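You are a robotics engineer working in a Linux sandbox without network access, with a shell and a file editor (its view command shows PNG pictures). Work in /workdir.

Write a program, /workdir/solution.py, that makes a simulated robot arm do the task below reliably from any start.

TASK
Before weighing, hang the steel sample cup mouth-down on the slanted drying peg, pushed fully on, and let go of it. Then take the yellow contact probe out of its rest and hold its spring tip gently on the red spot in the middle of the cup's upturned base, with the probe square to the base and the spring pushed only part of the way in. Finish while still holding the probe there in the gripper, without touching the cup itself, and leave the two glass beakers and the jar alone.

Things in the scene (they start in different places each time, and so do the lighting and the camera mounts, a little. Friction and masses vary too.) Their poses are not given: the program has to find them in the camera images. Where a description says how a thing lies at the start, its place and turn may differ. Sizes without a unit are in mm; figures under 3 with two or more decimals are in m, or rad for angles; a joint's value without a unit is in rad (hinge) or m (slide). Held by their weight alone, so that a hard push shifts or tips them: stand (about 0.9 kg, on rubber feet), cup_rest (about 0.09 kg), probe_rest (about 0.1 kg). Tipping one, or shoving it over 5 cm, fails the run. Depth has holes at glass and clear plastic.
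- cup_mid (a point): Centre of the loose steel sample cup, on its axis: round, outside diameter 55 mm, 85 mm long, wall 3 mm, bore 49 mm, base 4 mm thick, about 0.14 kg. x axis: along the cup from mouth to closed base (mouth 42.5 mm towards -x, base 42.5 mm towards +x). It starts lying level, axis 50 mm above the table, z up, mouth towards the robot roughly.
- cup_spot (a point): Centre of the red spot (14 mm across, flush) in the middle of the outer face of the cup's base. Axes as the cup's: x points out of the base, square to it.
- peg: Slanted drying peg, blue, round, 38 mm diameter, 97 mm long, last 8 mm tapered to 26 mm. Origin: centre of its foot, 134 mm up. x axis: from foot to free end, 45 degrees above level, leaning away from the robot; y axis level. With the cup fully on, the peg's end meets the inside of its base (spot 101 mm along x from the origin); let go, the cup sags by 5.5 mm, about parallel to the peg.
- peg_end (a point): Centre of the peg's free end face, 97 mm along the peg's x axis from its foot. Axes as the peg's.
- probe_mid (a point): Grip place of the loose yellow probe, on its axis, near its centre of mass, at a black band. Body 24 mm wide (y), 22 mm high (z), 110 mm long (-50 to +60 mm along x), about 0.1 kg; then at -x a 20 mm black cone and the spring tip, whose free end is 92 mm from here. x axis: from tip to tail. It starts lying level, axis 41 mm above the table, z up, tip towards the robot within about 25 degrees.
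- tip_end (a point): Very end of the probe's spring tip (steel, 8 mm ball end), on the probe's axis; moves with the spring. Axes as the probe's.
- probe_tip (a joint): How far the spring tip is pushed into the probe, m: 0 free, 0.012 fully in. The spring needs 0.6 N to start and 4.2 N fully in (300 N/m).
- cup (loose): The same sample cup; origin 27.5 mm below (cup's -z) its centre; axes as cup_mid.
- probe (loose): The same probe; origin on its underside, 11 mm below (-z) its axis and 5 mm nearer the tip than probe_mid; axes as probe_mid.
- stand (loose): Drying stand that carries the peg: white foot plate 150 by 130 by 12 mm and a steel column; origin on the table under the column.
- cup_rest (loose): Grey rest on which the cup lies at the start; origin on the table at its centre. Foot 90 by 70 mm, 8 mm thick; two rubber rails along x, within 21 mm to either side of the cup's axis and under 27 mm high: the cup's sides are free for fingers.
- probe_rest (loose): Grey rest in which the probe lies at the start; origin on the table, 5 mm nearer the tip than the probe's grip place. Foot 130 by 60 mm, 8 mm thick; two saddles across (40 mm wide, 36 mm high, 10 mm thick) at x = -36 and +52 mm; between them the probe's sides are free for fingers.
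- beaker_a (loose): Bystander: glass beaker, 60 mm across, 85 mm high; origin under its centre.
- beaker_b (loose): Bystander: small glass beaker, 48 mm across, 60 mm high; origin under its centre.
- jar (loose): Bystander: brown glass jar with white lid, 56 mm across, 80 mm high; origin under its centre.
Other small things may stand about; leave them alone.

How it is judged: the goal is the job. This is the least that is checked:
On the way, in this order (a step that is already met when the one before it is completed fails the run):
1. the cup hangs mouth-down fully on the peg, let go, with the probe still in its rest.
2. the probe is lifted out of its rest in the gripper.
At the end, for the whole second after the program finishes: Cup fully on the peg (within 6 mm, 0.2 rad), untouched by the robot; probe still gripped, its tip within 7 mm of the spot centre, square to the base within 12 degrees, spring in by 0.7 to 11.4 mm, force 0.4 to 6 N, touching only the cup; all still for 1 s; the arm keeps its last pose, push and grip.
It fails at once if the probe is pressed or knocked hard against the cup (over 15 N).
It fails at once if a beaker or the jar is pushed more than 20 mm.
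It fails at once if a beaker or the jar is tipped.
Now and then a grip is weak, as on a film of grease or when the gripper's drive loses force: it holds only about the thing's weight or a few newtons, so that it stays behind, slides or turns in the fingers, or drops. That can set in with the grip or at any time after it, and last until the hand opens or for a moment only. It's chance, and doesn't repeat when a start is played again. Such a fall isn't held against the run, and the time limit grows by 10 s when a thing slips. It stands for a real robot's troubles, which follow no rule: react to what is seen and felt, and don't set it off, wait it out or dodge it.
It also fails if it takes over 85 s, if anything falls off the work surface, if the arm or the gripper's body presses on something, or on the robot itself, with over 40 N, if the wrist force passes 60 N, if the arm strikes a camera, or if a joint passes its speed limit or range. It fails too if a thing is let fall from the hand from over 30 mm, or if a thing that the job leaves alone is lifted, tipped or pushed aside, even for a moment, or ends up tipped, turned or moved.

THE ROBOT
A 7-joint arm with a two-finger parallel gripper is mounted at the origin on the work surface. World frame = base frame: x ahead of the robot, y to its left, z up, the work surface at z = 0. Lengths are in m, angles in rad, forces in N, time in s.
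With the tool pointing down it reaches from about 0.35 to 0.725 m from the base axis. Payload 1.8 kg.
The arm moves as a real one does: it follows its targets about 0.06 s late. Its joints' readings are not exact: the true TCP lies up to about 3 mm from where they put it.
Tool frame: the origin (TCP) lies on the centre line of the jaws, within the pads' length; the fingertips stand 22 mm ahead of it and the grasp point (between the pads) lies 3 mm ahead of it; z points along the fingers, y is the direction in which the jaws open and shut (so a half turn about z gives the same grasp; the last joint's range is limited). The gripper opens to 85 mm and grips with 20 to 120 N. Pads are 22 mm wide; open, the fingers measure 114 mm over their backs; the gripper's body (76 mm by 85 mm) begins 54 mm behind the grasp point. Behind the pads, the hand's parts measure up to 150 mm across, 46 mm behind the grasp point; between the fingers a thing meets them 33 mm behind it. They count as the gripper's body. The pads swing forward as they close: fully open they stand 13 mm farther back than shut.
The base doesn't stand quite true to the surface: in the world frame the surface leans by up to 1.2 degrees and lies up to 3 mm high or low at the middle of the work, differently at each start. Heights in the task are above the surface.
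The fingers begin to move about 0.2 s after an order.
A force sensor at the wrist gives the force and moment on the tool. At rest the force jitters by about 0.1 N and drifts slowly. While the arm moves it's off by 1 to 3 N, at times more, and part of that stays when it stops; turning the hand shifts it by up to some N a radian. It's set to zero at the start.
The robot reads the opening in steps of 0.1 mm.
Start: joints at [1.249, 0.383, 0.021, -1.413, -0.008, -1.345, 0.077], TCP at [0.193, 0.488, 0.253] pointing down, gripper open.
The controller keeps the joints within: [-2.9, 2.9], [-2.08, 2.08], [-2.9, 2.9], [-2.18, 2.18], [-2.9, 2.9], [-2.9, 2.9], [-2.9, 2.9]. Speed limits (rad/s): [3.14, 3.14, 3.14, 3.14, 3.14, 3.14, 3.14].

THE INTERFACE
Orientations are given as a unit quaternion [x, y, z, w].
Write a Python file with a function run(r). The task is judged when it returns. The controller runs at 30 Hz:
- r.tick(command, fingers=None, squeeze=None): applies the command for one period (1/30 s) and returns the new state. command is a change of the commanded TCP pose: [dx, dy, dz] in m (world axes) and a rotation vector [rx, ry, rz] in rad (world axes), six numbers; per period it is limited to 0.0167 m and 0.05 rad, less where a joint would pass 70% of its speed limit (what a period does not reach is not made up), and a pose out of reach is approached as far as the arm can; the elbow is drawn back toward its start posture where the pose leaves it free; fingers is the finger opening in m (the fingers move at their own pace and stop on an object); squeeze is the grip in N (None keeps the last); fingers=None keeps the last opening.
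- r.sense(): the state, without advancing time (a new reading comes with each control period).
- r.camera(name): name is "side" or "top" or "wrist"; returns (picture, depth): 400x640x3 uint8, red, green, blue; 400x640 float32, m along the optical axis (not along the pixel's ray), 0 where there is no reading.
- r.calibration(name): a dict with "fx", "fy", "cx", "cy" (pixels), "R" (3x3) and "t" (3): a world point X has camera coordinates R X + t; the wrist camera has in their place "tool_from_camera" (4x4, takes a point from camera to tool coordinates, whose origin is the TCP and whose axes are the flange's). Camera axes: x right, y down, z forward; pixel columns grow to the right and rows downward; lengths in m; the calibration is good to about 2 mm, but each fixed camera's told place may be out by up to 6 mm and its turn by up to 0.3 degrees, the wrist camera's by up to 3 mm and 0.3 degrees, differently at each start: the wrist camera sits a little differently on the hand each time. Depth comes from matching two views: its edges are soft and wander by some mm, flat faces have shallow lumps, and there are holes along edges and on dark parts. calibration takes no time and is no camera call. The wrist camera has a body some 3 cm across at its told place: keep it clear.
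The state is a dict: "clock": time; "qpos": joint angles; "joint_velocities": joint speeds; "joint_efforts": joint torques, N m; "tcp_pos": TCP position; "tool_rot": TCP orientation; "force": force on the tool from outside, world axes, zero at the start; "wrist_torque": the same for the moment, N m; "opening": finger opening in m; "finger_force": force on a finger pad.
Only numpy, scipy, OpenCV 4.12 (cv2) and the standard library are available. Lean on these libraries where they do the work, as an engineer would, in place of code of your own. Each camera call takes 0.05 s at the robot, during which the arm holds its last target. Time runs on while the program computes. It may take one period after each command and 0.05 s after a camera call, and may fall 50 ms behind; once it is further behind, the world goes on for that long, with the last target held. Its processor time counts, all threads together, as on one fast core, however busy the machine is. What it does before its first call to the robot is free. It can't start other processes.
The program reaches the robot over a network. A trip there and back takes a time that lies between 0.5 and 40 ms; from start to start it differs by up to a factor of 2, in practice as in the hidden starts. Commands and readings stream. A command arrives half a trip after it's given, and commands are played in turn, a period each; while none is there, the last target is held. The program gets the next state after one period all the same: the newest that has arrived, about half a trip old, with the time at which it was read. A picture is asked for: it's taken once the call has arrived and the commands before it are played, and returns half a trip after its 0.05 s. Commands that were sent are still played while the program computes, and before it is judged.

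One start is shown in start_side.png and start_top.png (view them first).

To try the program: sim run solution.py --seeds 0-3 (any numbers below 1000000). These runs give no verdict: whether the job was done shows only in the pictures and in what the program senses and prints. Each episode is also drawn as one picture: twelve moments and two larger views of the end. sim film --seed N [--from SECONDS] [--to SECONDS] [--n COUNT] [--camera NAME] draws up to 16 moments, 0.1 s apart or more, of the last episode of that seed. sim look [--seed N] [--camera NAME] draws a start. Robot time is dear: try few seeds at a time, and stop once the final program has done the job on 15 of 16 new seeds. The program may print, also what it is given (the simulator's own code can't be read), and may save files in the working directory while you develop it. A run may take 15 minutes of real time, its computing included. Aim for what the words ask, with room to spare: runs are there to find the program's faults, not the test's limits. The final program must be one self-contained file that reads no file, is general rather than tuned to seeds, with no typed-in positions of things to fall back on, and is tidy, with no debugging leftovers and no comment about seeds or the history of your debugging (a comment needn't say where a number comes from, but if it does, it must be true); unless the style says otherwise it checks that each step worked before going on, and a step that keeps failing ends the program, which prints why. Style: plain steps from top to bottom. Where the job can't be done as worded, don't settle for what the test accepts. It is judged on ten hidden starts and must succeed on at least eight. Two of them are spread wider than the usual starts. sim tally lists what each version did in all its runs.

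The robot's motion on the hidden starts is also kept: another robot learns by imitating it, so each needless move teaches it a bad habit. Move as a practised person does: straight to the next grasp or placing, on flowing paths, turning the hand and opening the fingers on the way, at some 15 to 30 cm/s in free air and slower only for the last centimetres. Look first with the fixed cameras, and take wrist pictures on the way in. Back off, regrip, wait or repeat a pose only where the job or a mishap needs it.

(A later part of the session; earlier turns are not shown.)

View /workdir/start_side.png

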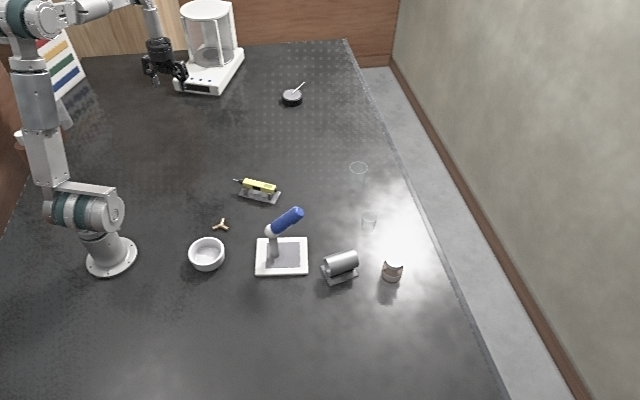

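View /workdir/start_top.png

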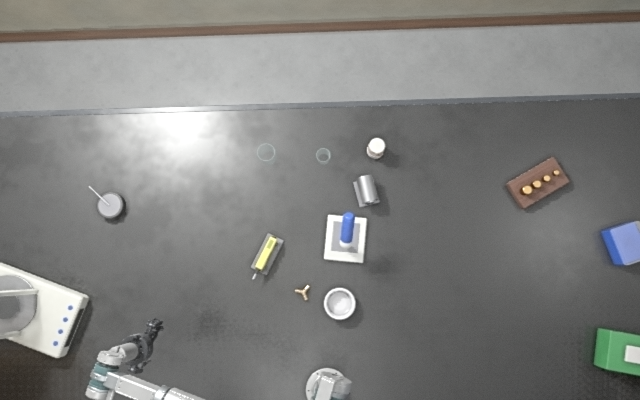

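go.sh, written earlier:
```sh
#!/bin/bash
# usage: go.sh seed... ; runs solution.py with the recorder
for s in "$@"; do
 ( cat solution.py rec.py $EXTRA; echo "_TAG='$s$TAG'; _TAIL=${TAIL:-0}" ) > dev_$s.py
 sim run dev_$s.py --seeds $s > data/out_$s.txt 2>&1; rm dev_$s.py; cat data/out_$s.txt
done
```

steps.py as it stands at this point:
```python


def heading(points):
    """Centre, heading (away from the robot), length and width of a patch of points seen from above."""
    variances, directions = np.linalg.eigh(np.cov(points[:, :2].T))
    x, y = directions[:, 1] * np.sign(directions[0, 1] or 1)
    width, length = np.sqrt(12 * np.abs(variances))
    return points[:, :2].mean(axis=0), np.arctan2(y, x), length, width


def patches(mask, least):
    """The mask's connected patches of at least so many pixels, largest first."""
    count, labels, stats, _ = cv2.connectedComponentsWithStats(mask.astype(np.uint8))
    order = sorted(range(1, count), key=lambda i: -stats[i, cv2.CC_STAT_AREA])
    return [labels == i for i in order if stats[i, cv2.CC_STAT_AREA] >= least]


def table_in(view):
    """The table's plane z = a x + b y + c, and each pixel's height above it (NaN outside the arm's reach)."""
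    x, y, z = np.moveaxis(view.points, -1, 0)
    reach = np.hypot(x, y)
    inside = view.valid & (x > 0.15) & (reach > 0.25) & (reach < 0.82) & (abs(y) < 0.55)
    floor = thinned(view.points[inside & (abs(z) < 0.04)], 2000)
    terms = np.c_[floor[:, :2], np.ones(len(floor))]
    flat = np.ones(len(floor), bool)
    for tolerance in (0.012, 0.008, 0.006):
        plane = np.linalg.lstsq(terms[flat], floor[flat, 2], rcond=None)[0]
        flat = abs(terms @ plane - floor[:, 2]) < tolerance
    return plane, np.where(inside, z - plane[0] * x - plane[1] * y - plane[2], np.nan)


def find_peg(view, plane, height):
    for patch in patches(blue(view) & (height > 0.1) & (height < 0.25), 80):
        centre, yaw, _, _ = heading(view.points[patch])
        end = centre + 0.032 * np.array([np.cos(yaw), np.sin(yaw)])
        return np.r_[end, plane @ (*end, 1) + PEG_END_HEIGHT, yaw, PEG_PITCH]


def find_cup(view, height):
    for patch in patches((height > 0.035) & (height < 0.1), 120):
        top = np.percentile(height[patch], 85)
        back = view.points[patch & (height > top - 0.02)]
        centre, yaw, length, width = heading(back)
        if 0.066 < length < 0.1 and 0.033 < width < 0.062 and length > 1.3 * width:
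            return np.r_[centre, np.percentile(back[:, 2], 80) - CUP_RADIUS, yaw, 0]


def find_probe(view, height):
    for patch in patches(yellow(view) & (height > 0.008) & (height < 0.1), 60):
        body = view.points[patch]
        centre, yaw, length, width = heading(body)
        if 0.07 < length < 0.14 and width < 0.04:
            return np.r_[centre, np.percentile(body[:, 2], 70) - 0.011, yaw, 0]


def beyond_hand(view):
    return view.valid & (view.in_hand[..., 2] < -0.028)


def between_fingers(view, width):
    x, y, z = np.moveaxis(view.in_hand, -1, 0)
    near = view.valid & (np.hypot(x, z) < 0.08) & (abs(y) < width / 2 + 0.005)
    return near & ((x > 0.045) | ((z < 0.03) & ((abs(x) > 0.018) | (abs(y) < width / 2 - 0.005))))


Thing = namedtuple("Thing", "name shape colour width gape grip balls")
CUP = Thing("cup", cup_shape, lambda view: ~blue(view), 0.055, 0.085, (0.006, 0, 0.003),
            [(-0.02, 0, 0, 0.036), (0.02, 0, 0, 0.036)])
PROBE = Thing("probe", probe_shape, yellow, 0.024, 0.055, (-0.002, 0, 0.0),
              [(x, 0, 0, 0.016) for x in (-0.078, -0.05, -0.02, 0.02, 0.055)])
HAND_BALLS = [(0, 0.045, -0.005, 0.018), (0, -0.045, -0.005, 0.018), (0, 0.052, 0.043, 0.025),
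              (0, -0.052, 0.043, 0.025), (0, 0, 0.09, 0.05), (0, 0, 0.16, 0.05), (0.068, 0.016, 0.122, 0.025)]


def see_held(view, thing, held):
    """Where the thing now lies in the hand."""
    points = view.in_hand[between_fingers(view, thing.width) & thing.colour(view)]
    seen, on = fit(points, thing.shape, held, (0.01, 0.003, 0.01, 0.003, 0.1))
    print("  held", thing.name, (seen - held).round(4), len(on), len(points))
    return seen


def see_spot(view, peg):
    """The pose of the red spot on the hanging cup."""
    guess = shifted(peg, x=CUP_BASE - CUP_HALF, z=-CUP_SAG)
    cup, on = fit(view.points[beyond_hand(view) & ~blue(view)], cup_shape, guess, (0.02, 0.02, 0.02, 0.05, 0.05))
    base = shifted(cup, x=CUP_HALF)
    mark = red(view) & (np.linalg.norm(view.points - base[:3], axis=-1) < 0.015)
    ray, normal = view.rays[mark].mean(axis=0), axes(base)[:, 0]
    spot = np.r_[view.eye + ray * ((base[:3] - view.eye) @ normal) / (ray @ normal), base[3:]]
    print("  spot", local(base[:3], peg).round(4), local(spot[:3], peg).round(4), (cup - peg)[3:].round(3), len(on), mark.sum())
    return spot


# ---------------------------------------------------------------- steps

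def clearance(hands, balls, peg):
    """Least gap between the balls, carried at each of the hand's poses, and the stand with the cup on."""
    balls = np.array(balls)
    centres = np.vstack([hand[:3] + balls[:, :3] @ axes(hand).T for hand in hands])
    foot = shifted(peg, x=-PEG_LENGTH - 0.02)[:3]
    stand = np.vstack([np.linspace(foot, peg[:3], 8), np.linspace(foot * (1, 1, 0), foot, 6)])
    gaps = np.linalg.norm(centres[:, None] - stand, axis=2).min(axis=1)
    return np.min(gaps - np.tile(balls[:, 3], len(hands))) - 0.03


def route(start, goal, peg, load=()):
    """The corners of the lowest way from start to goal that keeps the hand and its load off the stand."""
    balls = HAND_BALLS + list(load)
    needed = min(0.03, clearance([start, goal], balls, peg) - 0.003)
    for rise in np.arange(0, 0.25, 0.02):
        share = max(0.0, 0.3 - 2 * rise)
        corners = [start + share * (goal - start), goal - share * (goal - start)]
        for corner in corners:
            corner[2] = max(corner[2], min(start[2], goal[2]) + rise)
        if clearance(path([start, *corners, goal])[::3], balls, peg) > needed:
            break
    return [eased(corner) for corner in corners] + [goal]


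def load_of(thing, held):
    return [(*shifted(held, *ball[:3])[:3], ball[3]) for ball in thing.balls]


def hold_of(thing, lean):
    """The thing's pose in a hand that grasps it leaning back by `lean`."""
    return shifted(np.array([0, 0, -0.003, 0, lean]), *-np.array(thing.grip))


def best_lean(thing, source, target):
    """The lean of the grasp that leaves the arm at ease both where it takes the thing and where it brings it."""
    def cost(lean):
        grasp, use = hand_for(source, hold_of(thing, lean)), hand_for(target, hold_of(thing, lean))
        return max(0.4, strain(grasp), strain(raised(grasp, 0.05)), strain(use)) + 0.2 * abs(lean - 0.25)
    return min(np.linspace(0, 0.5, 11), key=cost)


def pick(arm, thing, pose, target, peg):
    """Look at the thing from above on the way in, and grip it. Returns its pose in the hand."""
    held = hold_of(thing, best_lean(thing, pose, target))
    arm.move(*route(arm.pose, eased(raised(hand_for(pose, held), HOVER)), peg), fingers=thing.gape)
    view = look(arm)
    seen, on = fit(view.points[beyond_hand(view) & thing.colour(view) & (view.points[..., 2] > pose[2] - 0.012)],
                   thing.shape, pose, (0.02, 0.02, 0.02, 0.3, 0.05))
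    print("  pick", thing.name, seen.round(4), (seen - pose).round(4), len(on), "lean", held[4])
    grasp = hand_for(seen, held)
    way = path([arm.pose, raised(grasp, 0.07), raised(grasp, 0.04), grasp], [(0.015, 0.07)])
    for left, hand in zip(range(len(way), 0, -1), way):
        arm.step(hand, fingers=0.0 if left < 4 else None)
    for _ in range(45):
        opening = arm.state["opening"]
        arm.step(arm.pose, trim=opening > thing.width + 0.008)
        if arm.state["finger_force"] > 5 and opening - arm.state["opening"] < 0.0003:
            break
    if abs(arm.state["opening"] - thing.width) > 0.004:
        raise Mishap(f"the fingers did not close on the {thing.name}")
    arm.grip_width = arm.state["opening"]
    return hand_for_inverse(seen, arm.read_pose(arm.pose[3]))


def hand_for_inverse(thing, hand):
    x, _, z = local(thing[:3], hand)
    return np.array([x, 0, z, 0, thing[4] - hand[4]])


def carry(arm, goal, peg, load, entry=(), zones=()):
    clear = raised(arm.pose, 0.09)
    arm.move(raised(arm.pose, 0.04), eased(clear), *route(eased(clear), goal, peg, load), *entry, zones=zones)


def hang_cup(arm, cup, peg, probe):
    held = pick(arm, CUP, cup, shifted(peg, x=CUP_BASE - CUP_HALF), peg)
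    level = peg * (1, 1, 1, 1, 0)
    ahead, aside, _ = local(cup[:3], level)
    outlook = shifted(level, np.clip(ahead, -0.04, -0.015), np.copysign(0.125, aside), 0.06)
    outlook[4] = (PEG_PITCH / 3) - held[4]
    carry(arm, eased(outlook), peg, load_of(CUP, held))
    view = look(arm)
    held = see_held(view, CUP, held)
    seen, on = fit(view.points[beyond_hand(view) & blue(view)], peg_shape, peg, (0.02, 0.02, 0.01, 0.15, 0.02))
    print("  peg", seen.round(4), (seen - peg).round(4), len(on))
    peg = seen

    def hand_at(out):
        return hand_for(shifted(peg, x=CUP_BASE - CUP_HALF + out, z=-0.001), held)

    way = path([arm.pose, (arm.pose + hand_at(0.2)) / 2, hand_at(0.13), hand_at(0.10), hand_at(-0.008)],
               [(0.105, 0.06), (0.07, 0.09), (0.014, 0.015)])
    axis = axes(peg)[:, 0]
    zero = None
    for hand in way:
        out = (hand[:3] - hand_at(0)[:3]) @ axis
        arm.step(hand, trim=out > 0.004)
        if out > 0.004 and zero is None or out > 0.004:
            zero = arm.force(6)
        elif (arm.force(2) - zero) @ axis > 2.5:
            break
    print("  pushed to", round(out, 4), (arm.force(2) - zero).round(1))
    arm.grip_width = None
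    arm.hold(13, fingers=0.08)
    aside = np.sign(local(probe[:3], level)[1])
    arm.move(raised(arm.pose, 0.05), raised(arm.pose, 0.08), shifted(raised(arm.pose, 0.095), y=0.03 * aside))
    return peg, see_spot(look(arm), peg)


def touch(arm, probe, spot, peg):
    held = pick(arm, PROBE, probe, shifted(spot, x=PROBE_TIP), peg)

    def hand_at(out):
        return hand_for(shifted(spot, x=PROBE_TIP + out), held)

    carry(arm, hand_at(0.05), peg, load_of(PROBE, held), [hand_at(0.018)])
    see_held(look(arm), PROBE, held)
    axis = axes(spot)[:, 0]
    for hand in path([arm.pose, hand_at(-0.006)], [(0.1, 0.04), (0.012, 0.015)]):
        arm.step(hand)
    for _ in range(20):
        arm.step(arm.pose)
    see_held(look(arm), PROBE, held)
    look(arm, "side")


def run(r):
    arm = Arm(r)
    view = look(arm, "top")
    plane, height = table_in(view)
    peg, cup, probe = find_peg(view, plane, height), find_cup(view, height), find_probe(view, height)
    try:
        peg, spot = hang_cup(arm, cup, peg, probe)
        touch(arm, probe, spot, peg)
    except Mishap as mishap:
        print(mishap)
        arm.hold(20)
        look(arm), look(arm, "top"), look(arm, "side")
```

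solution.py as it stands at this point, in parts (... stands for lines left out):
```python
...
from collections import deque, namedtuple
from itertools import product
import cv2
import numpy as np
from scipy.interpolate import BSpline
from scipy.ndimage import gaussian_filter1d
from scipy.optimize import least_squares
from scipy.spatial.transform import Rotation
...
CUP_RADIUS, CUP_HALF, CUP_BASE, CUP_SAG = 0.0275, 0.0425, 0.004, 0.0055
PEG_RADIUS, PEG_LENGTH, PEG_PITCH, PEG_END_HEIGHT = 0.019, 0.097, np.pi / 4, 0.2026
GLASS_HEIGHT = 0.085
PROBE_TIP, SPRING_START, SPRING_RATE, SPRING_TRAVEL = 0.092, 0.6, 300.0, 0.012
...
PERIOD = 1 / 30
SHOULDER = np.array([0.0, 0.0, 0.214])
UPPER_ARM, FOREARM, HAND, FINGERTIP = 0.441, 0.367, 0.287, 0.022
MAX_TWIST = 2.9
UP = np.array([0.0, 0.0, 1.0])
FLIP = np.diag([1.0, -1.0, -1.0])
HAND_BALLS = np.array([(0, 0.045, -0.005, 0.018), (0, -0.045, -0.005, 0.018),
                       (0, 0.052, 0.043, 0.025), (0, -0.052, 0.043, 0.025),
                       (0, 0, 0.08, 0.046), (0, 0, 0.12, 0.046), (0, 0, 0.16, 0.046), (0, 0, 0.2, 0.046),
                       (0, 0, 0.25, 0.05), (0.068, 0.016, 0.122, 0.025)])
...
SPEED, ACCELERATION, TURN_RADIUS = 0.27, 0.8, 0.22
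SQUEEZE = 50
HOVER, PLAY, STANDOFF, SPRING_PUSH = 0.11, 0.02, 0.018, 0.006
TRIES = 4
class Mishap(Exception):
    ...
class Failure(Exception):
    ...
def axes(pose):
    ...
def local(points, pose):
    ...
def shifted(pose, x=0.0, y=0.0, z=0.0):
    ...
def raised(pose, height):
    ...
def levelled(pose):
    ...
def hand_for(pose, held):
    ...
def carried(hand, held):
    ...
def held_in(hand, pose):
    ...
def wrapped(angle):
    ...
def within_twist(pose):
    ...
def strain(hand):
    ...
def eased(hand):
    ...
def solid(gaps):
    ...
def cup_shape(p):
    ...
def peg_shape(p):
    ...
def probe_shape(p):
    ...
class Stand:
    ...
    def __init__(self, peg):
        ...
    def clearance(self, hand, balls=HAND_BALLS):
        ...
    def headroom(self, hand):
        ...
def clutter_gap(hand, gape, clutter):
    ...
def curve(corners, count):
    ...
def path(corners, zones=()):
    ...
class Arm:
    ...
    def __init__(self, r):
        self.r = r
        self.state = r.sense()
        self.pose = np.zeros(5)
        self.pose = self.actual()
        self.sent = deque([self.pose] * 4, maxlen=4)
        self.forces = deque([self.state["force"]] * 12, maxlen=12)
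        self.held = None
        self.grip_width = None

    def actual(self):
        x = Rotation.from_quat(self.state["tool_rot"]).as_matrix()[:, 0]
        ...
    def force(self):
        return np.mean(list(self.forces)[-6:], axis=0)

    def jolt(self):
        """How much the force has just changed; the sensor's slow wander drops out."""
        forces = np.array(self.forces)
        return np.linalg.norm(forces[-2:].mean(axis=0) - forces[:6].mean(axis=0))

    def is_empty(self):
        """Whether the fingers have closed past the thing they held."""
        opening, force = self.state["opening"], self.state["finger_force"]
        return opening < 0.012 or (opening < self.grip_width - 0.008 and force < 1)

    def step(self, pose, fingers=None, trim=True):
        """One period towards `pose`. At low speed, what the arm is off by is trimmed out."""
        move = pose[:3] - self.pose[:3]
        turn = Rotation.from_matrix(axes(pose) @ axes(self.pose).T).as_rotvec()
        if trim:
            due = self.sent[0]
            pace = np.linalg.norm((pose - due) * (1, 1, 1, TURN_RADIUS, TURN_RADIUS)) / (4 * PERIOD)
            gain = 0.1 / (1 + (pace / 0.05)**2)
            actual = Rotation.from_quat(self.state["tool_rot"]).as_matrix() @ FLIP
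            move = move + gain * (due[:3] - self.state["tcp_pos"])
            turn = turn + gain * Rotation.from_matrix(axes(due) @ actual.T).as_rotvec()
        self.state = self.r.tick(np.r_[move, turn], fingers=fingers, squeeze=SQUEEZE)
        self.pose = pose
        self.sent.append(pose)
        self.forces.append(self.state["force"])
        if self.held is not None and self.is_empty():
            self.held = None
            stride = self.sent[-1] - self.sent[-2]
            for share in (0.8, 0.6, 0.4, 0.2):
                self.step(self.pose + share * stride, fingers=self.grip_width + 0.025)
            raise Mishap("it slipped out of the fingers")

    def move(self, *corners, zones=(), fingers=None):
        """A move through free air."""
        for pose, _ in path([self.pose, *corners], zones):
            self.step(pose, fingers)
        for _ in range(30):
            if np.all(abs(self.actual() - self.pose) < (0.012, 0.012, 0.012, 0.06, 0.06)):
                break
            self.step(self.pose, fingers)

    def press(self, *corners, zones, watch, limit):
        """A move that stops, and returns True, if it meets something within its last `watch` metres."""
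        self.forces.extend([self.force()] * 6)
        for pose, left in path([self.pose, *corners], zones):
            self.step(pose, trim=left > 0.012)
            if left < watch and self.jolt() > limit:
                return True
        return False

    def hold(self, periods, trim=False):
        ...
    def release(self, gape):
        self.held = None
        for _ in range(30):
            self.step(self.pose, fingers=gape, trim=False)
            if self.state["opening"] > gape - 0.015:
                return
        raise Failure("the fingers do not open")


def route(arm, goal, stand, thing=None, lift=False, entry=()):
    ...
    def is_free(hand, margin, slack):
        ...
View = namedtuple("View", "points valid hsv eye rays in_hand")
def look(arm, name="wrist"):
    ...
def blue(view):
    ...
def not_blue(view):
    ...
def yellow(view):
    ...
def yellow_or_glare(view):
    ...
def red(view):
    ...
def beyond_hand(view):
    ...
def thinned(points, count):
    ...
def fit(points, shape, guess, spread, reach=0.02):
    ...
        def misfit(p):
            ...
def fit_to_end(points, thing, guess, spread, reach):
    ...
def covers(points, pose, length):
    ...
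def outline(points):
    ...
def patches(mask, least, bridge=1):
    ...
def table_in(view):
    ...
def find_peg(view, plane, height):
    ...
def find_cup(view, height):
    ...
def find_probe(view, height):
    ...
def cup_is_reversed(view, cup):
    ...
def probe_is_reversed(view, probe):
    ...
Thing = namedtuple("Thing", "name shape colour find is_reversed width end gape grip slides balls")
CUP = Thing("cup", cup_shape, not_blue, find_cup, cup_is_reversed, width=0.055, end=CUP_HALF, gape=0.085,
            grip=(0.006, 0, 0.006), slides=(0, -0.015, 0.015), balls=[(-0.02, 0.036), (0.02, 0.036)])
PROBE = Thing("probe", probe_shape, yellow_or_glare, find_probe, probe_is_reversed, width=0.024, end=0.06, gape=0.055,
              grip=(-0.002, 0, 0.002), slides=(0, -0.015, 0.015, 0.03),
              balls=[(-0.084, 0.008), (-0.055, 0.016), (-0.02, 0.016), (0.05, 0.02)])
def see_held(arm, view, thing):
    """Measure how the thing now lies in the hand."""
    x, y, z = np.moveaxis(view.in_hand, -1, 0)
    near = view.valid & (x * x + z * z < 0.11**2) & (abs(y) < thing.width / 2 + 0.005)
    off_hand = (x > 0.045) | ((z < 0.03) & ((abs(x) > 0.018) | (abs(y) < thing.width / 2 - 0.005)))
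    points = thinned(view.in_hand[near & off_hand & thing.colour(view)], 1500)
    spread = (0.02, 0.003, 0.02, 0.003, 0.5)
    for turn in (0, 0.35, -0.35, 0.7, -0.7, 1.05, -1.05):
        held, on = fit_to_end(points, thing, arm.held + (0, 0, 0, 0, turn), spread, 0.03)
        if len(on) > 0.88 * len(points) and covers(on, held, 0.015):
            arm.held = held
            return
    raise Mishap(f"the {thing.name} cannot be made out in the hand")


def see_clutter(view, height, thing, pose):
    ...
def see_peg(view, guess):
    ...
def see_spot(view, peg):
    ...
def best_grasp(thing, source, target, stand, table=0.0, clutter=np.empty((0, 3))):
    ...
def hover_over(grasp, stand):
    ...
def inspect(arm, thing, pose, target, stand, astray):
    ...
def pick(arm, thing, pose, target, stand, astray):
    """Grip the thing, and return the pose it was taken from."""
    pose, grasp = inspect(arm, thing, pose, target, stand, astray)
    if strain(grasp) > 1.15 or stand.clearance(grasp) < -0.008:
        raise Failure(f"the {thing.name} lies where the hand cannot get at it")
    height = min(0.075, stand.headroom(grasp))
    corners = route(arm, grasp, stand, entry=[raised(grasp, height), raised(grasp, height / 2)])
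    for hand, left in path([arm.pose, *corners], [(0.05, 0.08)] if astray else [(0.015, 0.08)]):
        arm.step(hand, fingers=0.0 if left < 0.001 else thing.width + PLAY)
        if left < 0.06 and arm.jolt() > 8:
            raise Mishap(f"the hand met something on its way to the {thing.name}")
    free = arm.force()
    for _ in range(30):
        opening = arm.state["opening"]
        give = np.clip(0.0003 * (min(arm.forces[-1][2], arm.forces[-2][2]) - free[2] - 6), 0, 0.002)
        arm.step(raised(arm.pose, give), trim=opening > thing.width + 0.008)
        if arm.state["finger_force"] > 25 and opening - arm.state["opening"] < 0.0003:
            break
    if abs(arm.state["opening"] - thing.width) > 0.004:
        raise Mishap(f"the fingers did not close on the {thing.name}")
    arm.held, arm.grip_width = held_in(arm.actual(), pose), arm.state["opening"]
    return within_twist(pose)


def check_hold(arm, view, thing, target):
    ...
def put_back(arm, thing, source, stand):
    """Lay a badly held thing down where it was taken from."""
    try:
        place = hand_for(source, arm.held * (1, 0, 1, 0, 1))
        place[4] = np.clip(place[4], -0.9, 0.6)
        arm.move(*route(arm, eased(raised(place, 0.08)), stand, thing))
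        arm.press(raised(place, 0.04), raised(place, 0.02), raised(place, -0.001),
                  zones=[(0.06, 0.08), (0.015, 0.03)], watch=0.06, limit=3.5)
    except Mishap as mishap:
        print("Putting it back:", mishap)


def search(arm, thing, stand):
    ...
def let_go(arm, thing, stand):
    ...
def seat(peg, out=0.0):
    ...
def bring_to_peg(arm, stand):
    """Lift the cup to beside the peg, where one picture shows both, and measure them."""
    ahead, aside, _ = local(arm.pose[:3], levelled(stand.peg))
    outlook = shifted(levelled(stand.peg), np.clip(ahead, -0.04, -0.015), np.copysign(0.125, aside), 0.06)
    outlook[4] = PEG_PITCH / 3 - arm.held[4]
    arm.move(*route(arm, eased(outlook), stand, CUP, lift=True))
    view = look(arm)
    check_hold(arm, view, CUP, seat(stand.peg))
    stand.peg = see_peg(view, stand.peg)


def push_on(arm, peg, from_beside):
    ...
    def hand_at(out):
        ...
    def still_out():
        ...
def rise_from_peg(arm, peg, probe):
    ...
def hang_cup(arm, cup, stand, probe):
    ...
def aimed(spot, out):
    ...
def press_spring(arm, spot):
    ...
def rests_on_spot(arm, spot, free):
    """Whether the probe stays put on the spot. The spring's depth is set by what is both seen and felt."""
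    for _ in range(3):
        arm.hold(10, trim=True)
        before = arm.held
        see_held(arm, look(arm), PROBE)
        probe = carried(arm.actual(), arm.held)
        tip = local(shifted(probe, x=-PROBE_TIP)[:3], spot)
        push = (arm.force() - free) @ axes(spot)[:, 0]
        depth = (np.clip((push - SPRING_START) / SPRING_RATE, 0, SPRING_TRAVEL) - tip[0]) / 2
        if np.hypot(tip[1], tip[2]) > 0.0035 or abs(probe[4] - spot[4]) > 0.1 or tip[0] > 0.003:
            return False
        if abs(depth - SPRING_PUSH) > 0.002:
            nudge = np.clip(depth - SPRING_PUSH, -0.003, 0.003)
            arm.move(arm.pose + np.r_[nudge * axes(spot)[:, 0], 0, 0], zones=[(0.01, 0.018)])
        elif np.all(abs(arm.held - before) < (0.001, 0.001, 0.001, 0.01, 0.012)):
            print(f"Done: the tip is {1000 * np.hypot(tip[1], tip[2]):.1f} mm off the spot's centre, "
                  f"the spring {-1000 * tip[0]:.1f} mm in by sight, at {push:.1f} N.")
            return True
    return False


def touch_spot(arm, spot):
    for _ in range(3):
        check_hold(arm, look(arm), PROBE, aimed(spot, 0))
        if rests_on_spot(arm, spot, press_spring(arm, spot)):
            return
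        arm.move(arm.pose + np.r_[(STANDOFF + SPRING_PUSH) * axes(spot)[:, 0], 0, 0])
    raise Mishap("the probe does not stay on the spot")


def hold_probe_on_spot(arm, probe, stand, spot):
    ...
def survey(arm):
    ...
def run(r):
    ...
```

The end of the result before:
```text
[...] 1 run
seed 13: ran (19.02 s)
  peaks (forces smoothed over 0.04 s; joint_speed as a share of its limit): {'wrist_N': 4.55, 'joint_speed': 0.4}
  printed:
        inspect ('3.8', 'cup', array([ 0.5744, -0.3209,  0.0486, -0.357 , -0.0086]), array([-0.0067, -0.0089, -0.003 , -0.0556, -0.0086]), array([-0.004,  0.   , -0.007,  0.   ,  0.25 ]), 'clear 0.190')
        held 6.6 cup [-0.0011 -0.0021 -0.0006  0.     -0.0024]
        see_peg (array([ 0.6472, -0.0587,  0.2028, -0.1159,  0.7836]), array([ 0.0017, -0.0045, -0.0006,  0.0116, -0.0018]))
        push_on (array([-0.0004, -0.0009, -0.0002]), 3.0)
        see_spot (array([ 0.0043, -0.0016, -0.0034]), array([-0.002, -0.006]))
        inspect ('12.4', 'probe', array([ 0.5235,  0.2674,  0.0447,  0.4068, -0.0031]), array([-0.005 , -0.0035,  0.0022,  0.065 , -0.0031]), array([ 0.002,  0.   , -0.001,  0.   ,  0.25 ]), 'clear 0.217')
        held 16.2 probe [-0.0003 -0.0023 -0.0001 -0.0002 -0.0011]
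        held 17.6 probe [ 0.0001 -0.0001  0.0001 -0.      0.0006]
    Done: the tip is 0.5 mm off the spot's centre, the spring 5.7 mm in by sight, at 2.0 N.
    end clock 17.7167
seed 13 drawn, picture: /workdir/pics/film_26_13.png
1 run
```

```bash
cd /workdir; python3 show.py 11 3.3 5.0 | awk 'NR%2==0'
inj(){ (cat trace.py inj.py; echo "_INJ=$2") > x.py; TAG=i EXTRA=x.py ./go.sh $1; }
inj 12 "[(1,60,2,.004),(2,92,2,.004)]"
```

View /workdir/pics/a.png

```text
3.36 [588.7 193.7  53.8] [ 0.02 -0.1  -0.2 ] [-0.1  0.8  0.6] [-0.09 -0.18  0.01] 0.0751 0.0
3.42 [588.6 193.3  53. ] [ 0.01 -0.07 -0.19] [0.1 0.7 0.5] [-0.1  -0.21  0.02] 0.0726 0.0
3.49 [588.6 193.1  52.3] [ 0.02 -0.04 -0.12] [0.3 0.6 0.8] [-0.1  -0.2   0.02] 0.0634 0.0
3.56 [588.5 192.9  52.3] [0. 0. 0.] [-1.2  0.6  5.1] [-0.07  0.13  0.04] 0.0541 56.0
3.62 [588.9 192.7  52.3] [-0.01  0.    0.15] [0.  0.1 4.7] [-0.03 -0.    0.01] 0.0541 53.2
3.69 [588.9 192.8  52.3] [-0.01 -0.01  1.29] [-0.   0.2  5.9] [-0.05  0.06  0.02] 0.0541 53.4
3.76 [588.9 192.8  52.5] [-0.03 -0.09  3.08] [ 0.8  0.7 -1.8] [-0.11 -0.38 -0.01] 0.0541 52.8
3.83 [587.2 192.7  56.3] [-0.07 -0.34  4.88] [ 0.7  0.4 -1.8] [-0.12 -0.32 -0.  ] 0.0556 9.2
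3.89 [585.4 192.4  65.4] [-0.17 -0.86  6.59] [ 0.7  1.3 -2.1] [-0.09 -0.31  0.  ] 0.0533 19.3
3.96 [585.  190.6  78.2] [-0.38 -1.73  8.08] [ 0.3  1.3 -2. ] [-0.14 -0.32  0.01] 0.0519 53.7
4.03 [584.7 188.2  94.7] [-0.61 -2.71  8.49] [ 0.5  1.4 -1. ] [-0.09 -0.3  -0.01] 0.0519 53.7
4.09 [583.7 184.  112.1] [-0.81 -3.58  8.19] [ 0.2  0.  -1.2] [-0.1  -0.29  0.01] 0.0519 53.7
4.16 [583.1 178.7 129.7] [-0.99 -4.37  7.77] [-0.  -0.  -2.4] [-0.12 -0.26  0.  ] 0.0519 53.7
4.22 [582.1 172.8 146.8] [-1.16 -5.09  7.3 ] [-0.1  1.6 -0.5] [-0.06 -0.26 -0.01] 0.0519 53.7
4.29 [579.8 164.1 161.9] [-1.3  -5.71  6.81] [-0.6  1.6 -2.2] [-0.03 -0.23 -0.01] 0.0519 53.7
4.36 [577.6 152.  175.7] [-1.42 -6.22  6.32] [ 1.2  0.8 -1.3] [-0.09 -0.22  0.  ] 0.0519 53.7
4.42 [574.9 139.2 188.7] [-1.52 -6.65  5.84] [ 0.7  0.9 -1.4] [-0.08 -0.24  0.01] 0.0519 53.7
4.49 [571.4 125.9 200.7] [-1.6 -7.   5.4] [-0.2  0.8 -1.1] [-0.07 -0.16  0.01] 0.0519 53.7
4.56 [568.4 111.9 211.7] [-1.67 -7.28  4.98] [-1.1  0.3 -1.4] [-0.08 -0.16  0.02] 0.0519 53.7
4.62 [565.1  97.5 221.9] [-1.71 -7.49  4.58] [-1.3  1.1 -0.6] [-0.06 -0.15  0.  ] 0.0519 53.7
4.69 [561.8  82.5 231.2] [-1.62 -7.08  3.91] [-0.7  0.4 -1.2] [-0.07 -0.13  0.  ] 0.0519 53.7
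4.76 [558.8  67.4 239.6] [-1.32 -5.78  2.94] [-1.1  1.3 -1.2] [-0.07 -0.08  0.02] 0.0519 53.7
4.83 [556.3  52.6 246.1] [-0.97 -4.27  2.03] [-1.2 -0.1 -1. ] [-0.13 -0.06  0.02] 0.0519 53.7
4.89 [554.4  41.9 250.7] [-0.62 -2.68  1.21] [-0.5 -0.7 -0.6] [-0.18 -0.08  0.02] 0.0519 53.7
4.96 [552.8  37.2 253. ] [-0.25 -1.12  0.45] [-0.6 -0.6 -1.1] [-0.14 -0.02  0.01] 0.0519 53.7
seed 12: ran (14.83 s, 0.05 s of it while the program computed)
  peaks (forces smoothed over 0.04 s; joint_speed as a share of its limit): {'wrist_N': 4.03, 'joint_speed': 0.37}
  printed:
        survey [array([ 0.472, -0.186,  0.053, -0.436,  0.   ]), array([ 0.562, -0.032,  0.204, -0.193,  0.785]), array([0.608, 0.286, 0.037, 0.155, 0.   ])]
        inspect ('3.2', 'cup', array([ 0.4729, -0.195 ,  0.0524, -0.3846,  0.0197]), array([ 0.0005, -0.0088, -0.0002,  0.0513,  0.0197]), array([-0.004,  0.   , -0.008,  0.   ,  0.3  ]), 'clear 0.092')
        held 5.8 cup [-0.0002 -0.0003 -0.0002 -0.0004 -0.0028]
        see_peg (array([ 0.5694, -0.0357,  0.2071, -0.1452,  0.7996]), array([ 0.0079, -0.0035,  0.0032,  0.0473,  0.0142]))
    Cup: it slipped out of the fingers
        see_spot None
    Stopped: the cup is lost: no camera shows it lying within reach
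    end clock 13.4833
seed 12 drawn, picture: /workdir/pics/film_27_12.png
1 run
```

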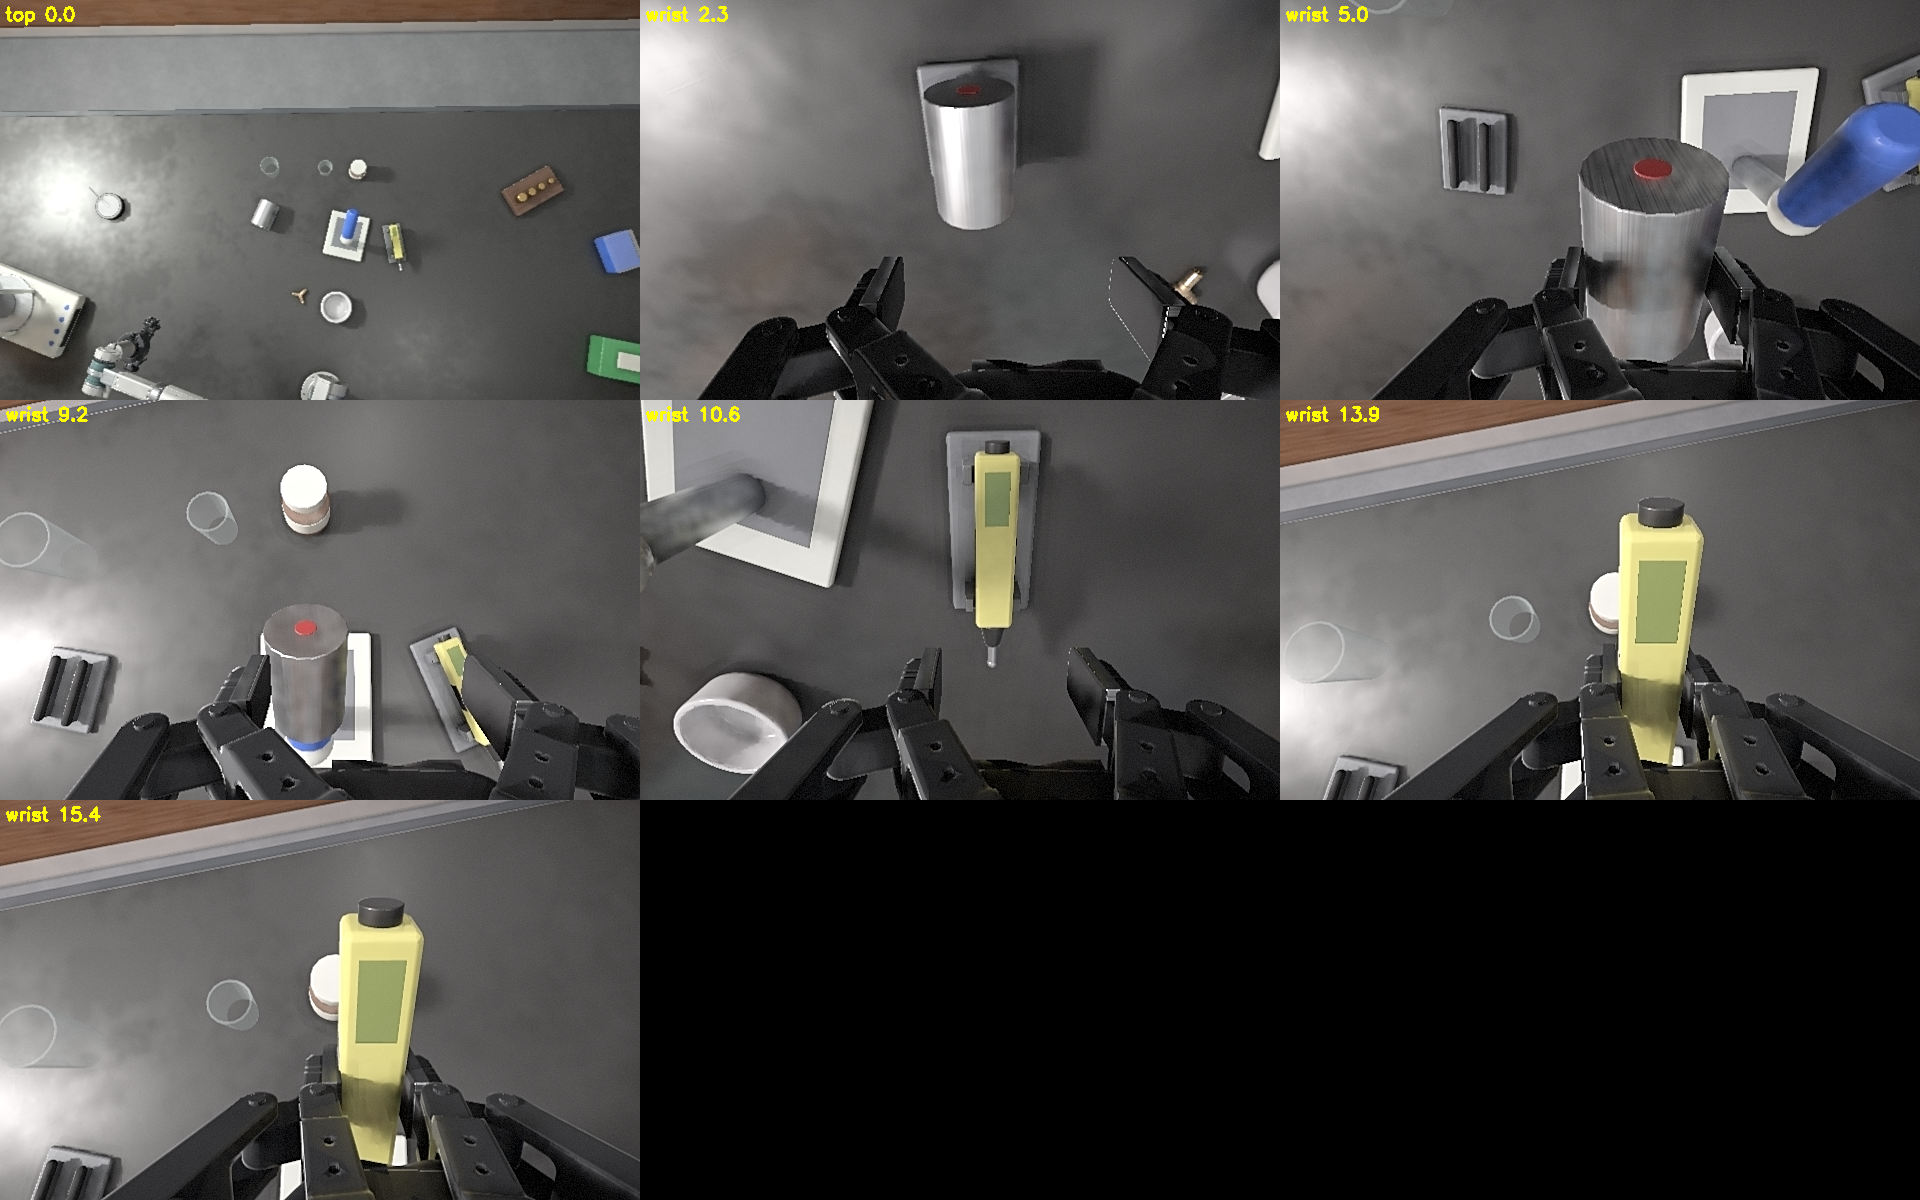

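View /workdir/pics/film_27_12.png

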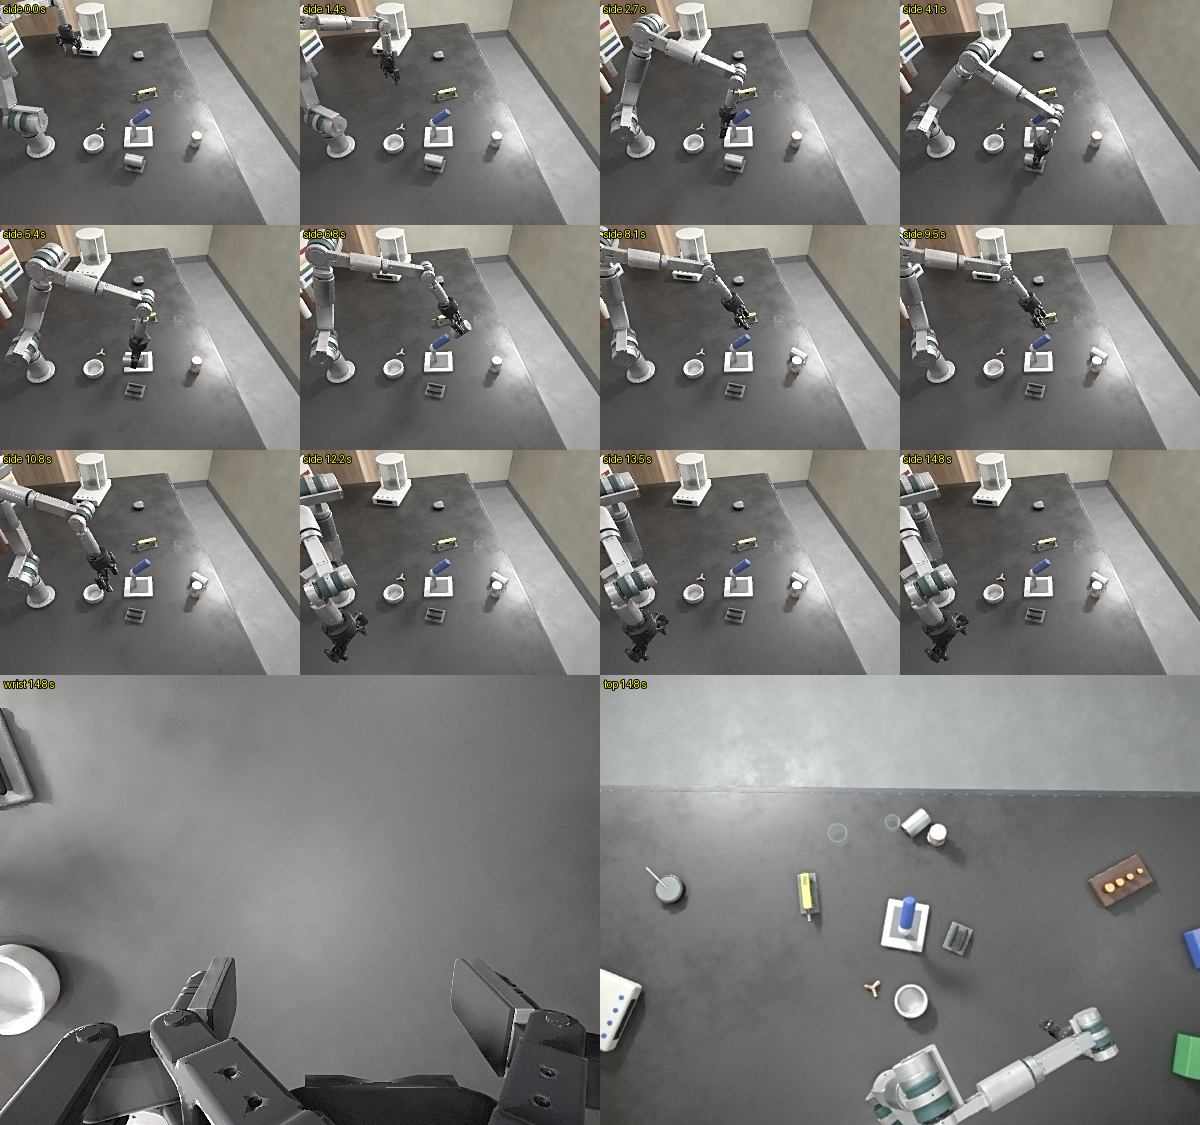

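```bash
cd /workdir; python3 - <<'E'
exec(open('ed.py').read())
rep('''        self.grip_width = None

''','''        self.grip_width = None
        self.shaken = False

''')
rep('''    def is_empty(self):''','''    def is_firm(self):
        return self.state["finger_force"] > 0.4 * SQUEEZE

    def is_empty(self):''')
rep('''        self.state = self.r.tick(''','''        was_firm = self.is_firm()
        self.state = self.r.tick(''')
rep('''        self.pose = pose
        self.sent''','''        self.shaken |= was_firm and not self.is_firm()
        self.pose = pose
        self.sent''')
rep('''        """A move that stops, and returns True, if it meets something within its last `watch` metres."""''',
'''        """A move that stops, and returns True, if within its last `watch` metres it meets something.

        If the grip has faltered since the held thing was last seen, it stops before that stretch.
        """''')
rep('''            if left < watch and self.jolt() > limit:
                return True
''','''            if left < watch and self.jolt() > limit:
                return True
            if watch < left < watch + 0.02 and self.shaken:
                break
''')
rep("            arm.held = held\n","            arm.held, arm.shaken = held, False\n")
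rep('''        arm.move(*route(arm, eased(raised(place, 0.08)), stand, thing))
''','''        arm.move(*route(arm, eased(raised(place, 0.08)), stand, thing))
        arm.shaken = False
''')
between("    for _ in range(30):\n        opening = arm.state","    arm.held, arm.grip_width =",'''    for _ in range(20):
        opening = arm.state["opening"]
        give = np.clip(0.0003 * (min(arm.forces[-1][2], arm.forces[-2][2]) - free[2] - 6), 0, 0.002)
        arm.step(raised(arm.pose, give), trim=opening > thing.width + 0.008)
        if arm.is_firm() and opening - arm.state["opening"] < 0.0003:
            break
    if abs(arm.state["opening"] - thing.width) > 0.004 or not arm.is_firm():
        raise Mishap(f"the fingers got no firm hold of the {thing.name}")
''')
rep("np.copysign(0.125, aside), 0.06)","np.copysign(0.12, aside) - 0.007, 0.06)")
rep('''        if rests_on_spot(arm, spot, press_spring(arm, spot)):''','''        if not arm.is_firm():
            raise Mishap("the grip has gone weak")
        if rests_on_spot(arm, spot, press_spring(arm, spot)):''')
rep("or tip[0] > 0.003:","or tip[0] > 0.003 or not arm.is_firm():")
save()
E
cat > hook.py <<'E'

_ch=check_hold; _n=[0]
def check_hold(arm,view,thing,target):
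    _ch(arm,view,thing,target)
    if thing is PROBE and not _n[0]:
        _n[0]=1; raise Mishap('forced')
_ss=see_spot; _m=[0]
def see_spot(view,peg):
    o=_ss(view,peg)
    if not _m[0] and o is not None:
        _m[0]=1; return shifted(o,x=.006)
    return o
E
inj(){ (cat trace.py inj.py $3; echo "_INJ=$2") > x.py; TAG=i EXTRA=x.py ./go.sh $1; }
inj 12 "[(1,50,2,.002),(4,95,2,.002)]" hook.py; python3 show.py 12i
```

View /workdir/pics/b.png

```text
seed 12: ran (33.08 s, 0.06 s of it while the program computed)
  peaks (forces smoothed over 0.04 s; joint_speed as a share of its limit): {'wrist_N': 8.96, 'joint_speed': 0.36}
  printed:
        survey [array([ 0.472, -0.186,  0.053, -0.436,  0.   ]), array([ 0.562, -0.032,  0.204, -0.193,  0.785]), array([0.608, 0.286, 0.037, 0.155, 0.   ])]
        inspect ('3.2', 'cup', array([ 0.4729, -0.195 ,  0.0524, -0.3846,  0.0197]), array([ 0.0005, -0.0088, -0.0002,  0.0513,  0.0197]), array([-0.004,  0.   , -0.008,  0.   ,  0.3  ]), 'clear 0.092')
        held 5.8 cup [-0.0002 -0.0003 -0.0003 -0.0002 -0.002 ]
        see_peg (array([ 0.5695, -0.0356,  0.207 , -0.1425,  0.7982]), array([ 0.008 , -0.0034,  0.0031,  0.05  ,  0.0128]))
        held 7.0 cup [-0.0002  0.     -0.     -0.0004 -0.0056]
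        held 9.4 cup [ 0.0001 -0.      0.0001 -0.0001  0.002 ]
        push_on (array([-0.0012, -0.    , -0.0003]), 3.7)
        see_spot (array([ 0.0034,  0.0007, -0.0027]), array([-0.002,  0.003]))
    Cup: it hangs short of fully on
        inspect ('11.2', 'cup', array([ 0.5445, -0.0288,  0.1763, -0.1608,  0.7964]), array([-0.0042,  0.0031, -0.005 , -0.0167, -0.0047]), array([-0.004,  0.   , -0.008,  0.   ,  0.35 ]), 'clear 0.002')
        push_on (array([-0.0014,  0.0028, -0.002 ]), 3.9)
        see_spot (array([ 0.0036,  0.0018, -0.0029]), array([-0.008,  0.005]))
        inspect ('15.4', 'probe', array([0.6109, 0.2842, 0.0427, 0.1308, 0.013 ]), array([ 0.0031, -0.0016,  0.0053, -0.0239,  0.013 ]), array([ 0.002,  0.   , -0.002,  0.   ,  0.15 ]), 'clear 0.231')
        held 18.9 probe [-0.0005 -0.0009 -0.0003  0.      0.0006]
    Probe: forced
        search ('23.5', array([0.617, 0.285, 0.043, 0.127, 0.   ]))
        inspect ('24.1', 'probe', array([0.6113, 0.2834, 0.0423, 0.1271, 0.0152]), array([-0.0053, -0.0011, -0.0008, -0.0001,  0.0152]), array([ 0.002,  0.   , -0.002,  0.   ,  0.15 ]), 'clear 0.230')
        held 28.0 probe [-0.0003 -0.0007  0.0002  0.     -0.0024]
        held 29.5 probe [ 0.0035  0.      0.008  -0.     -0.1111]
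        held 30.0 probe [ 0.002  -0.0003  0.0001 -0.      0.0024]
        held 31.7 probe [ 0.0001  0.0001 -0.     -0.      0.0002]
    Done: the tip is 0.7 mm off the spot's centre, the spring 5.3 mm in by sight, at 1.9 N.
    end clock 31.725
seed 12 drawn, picture: /workdir/pics/film_28_12.png
1 run
```

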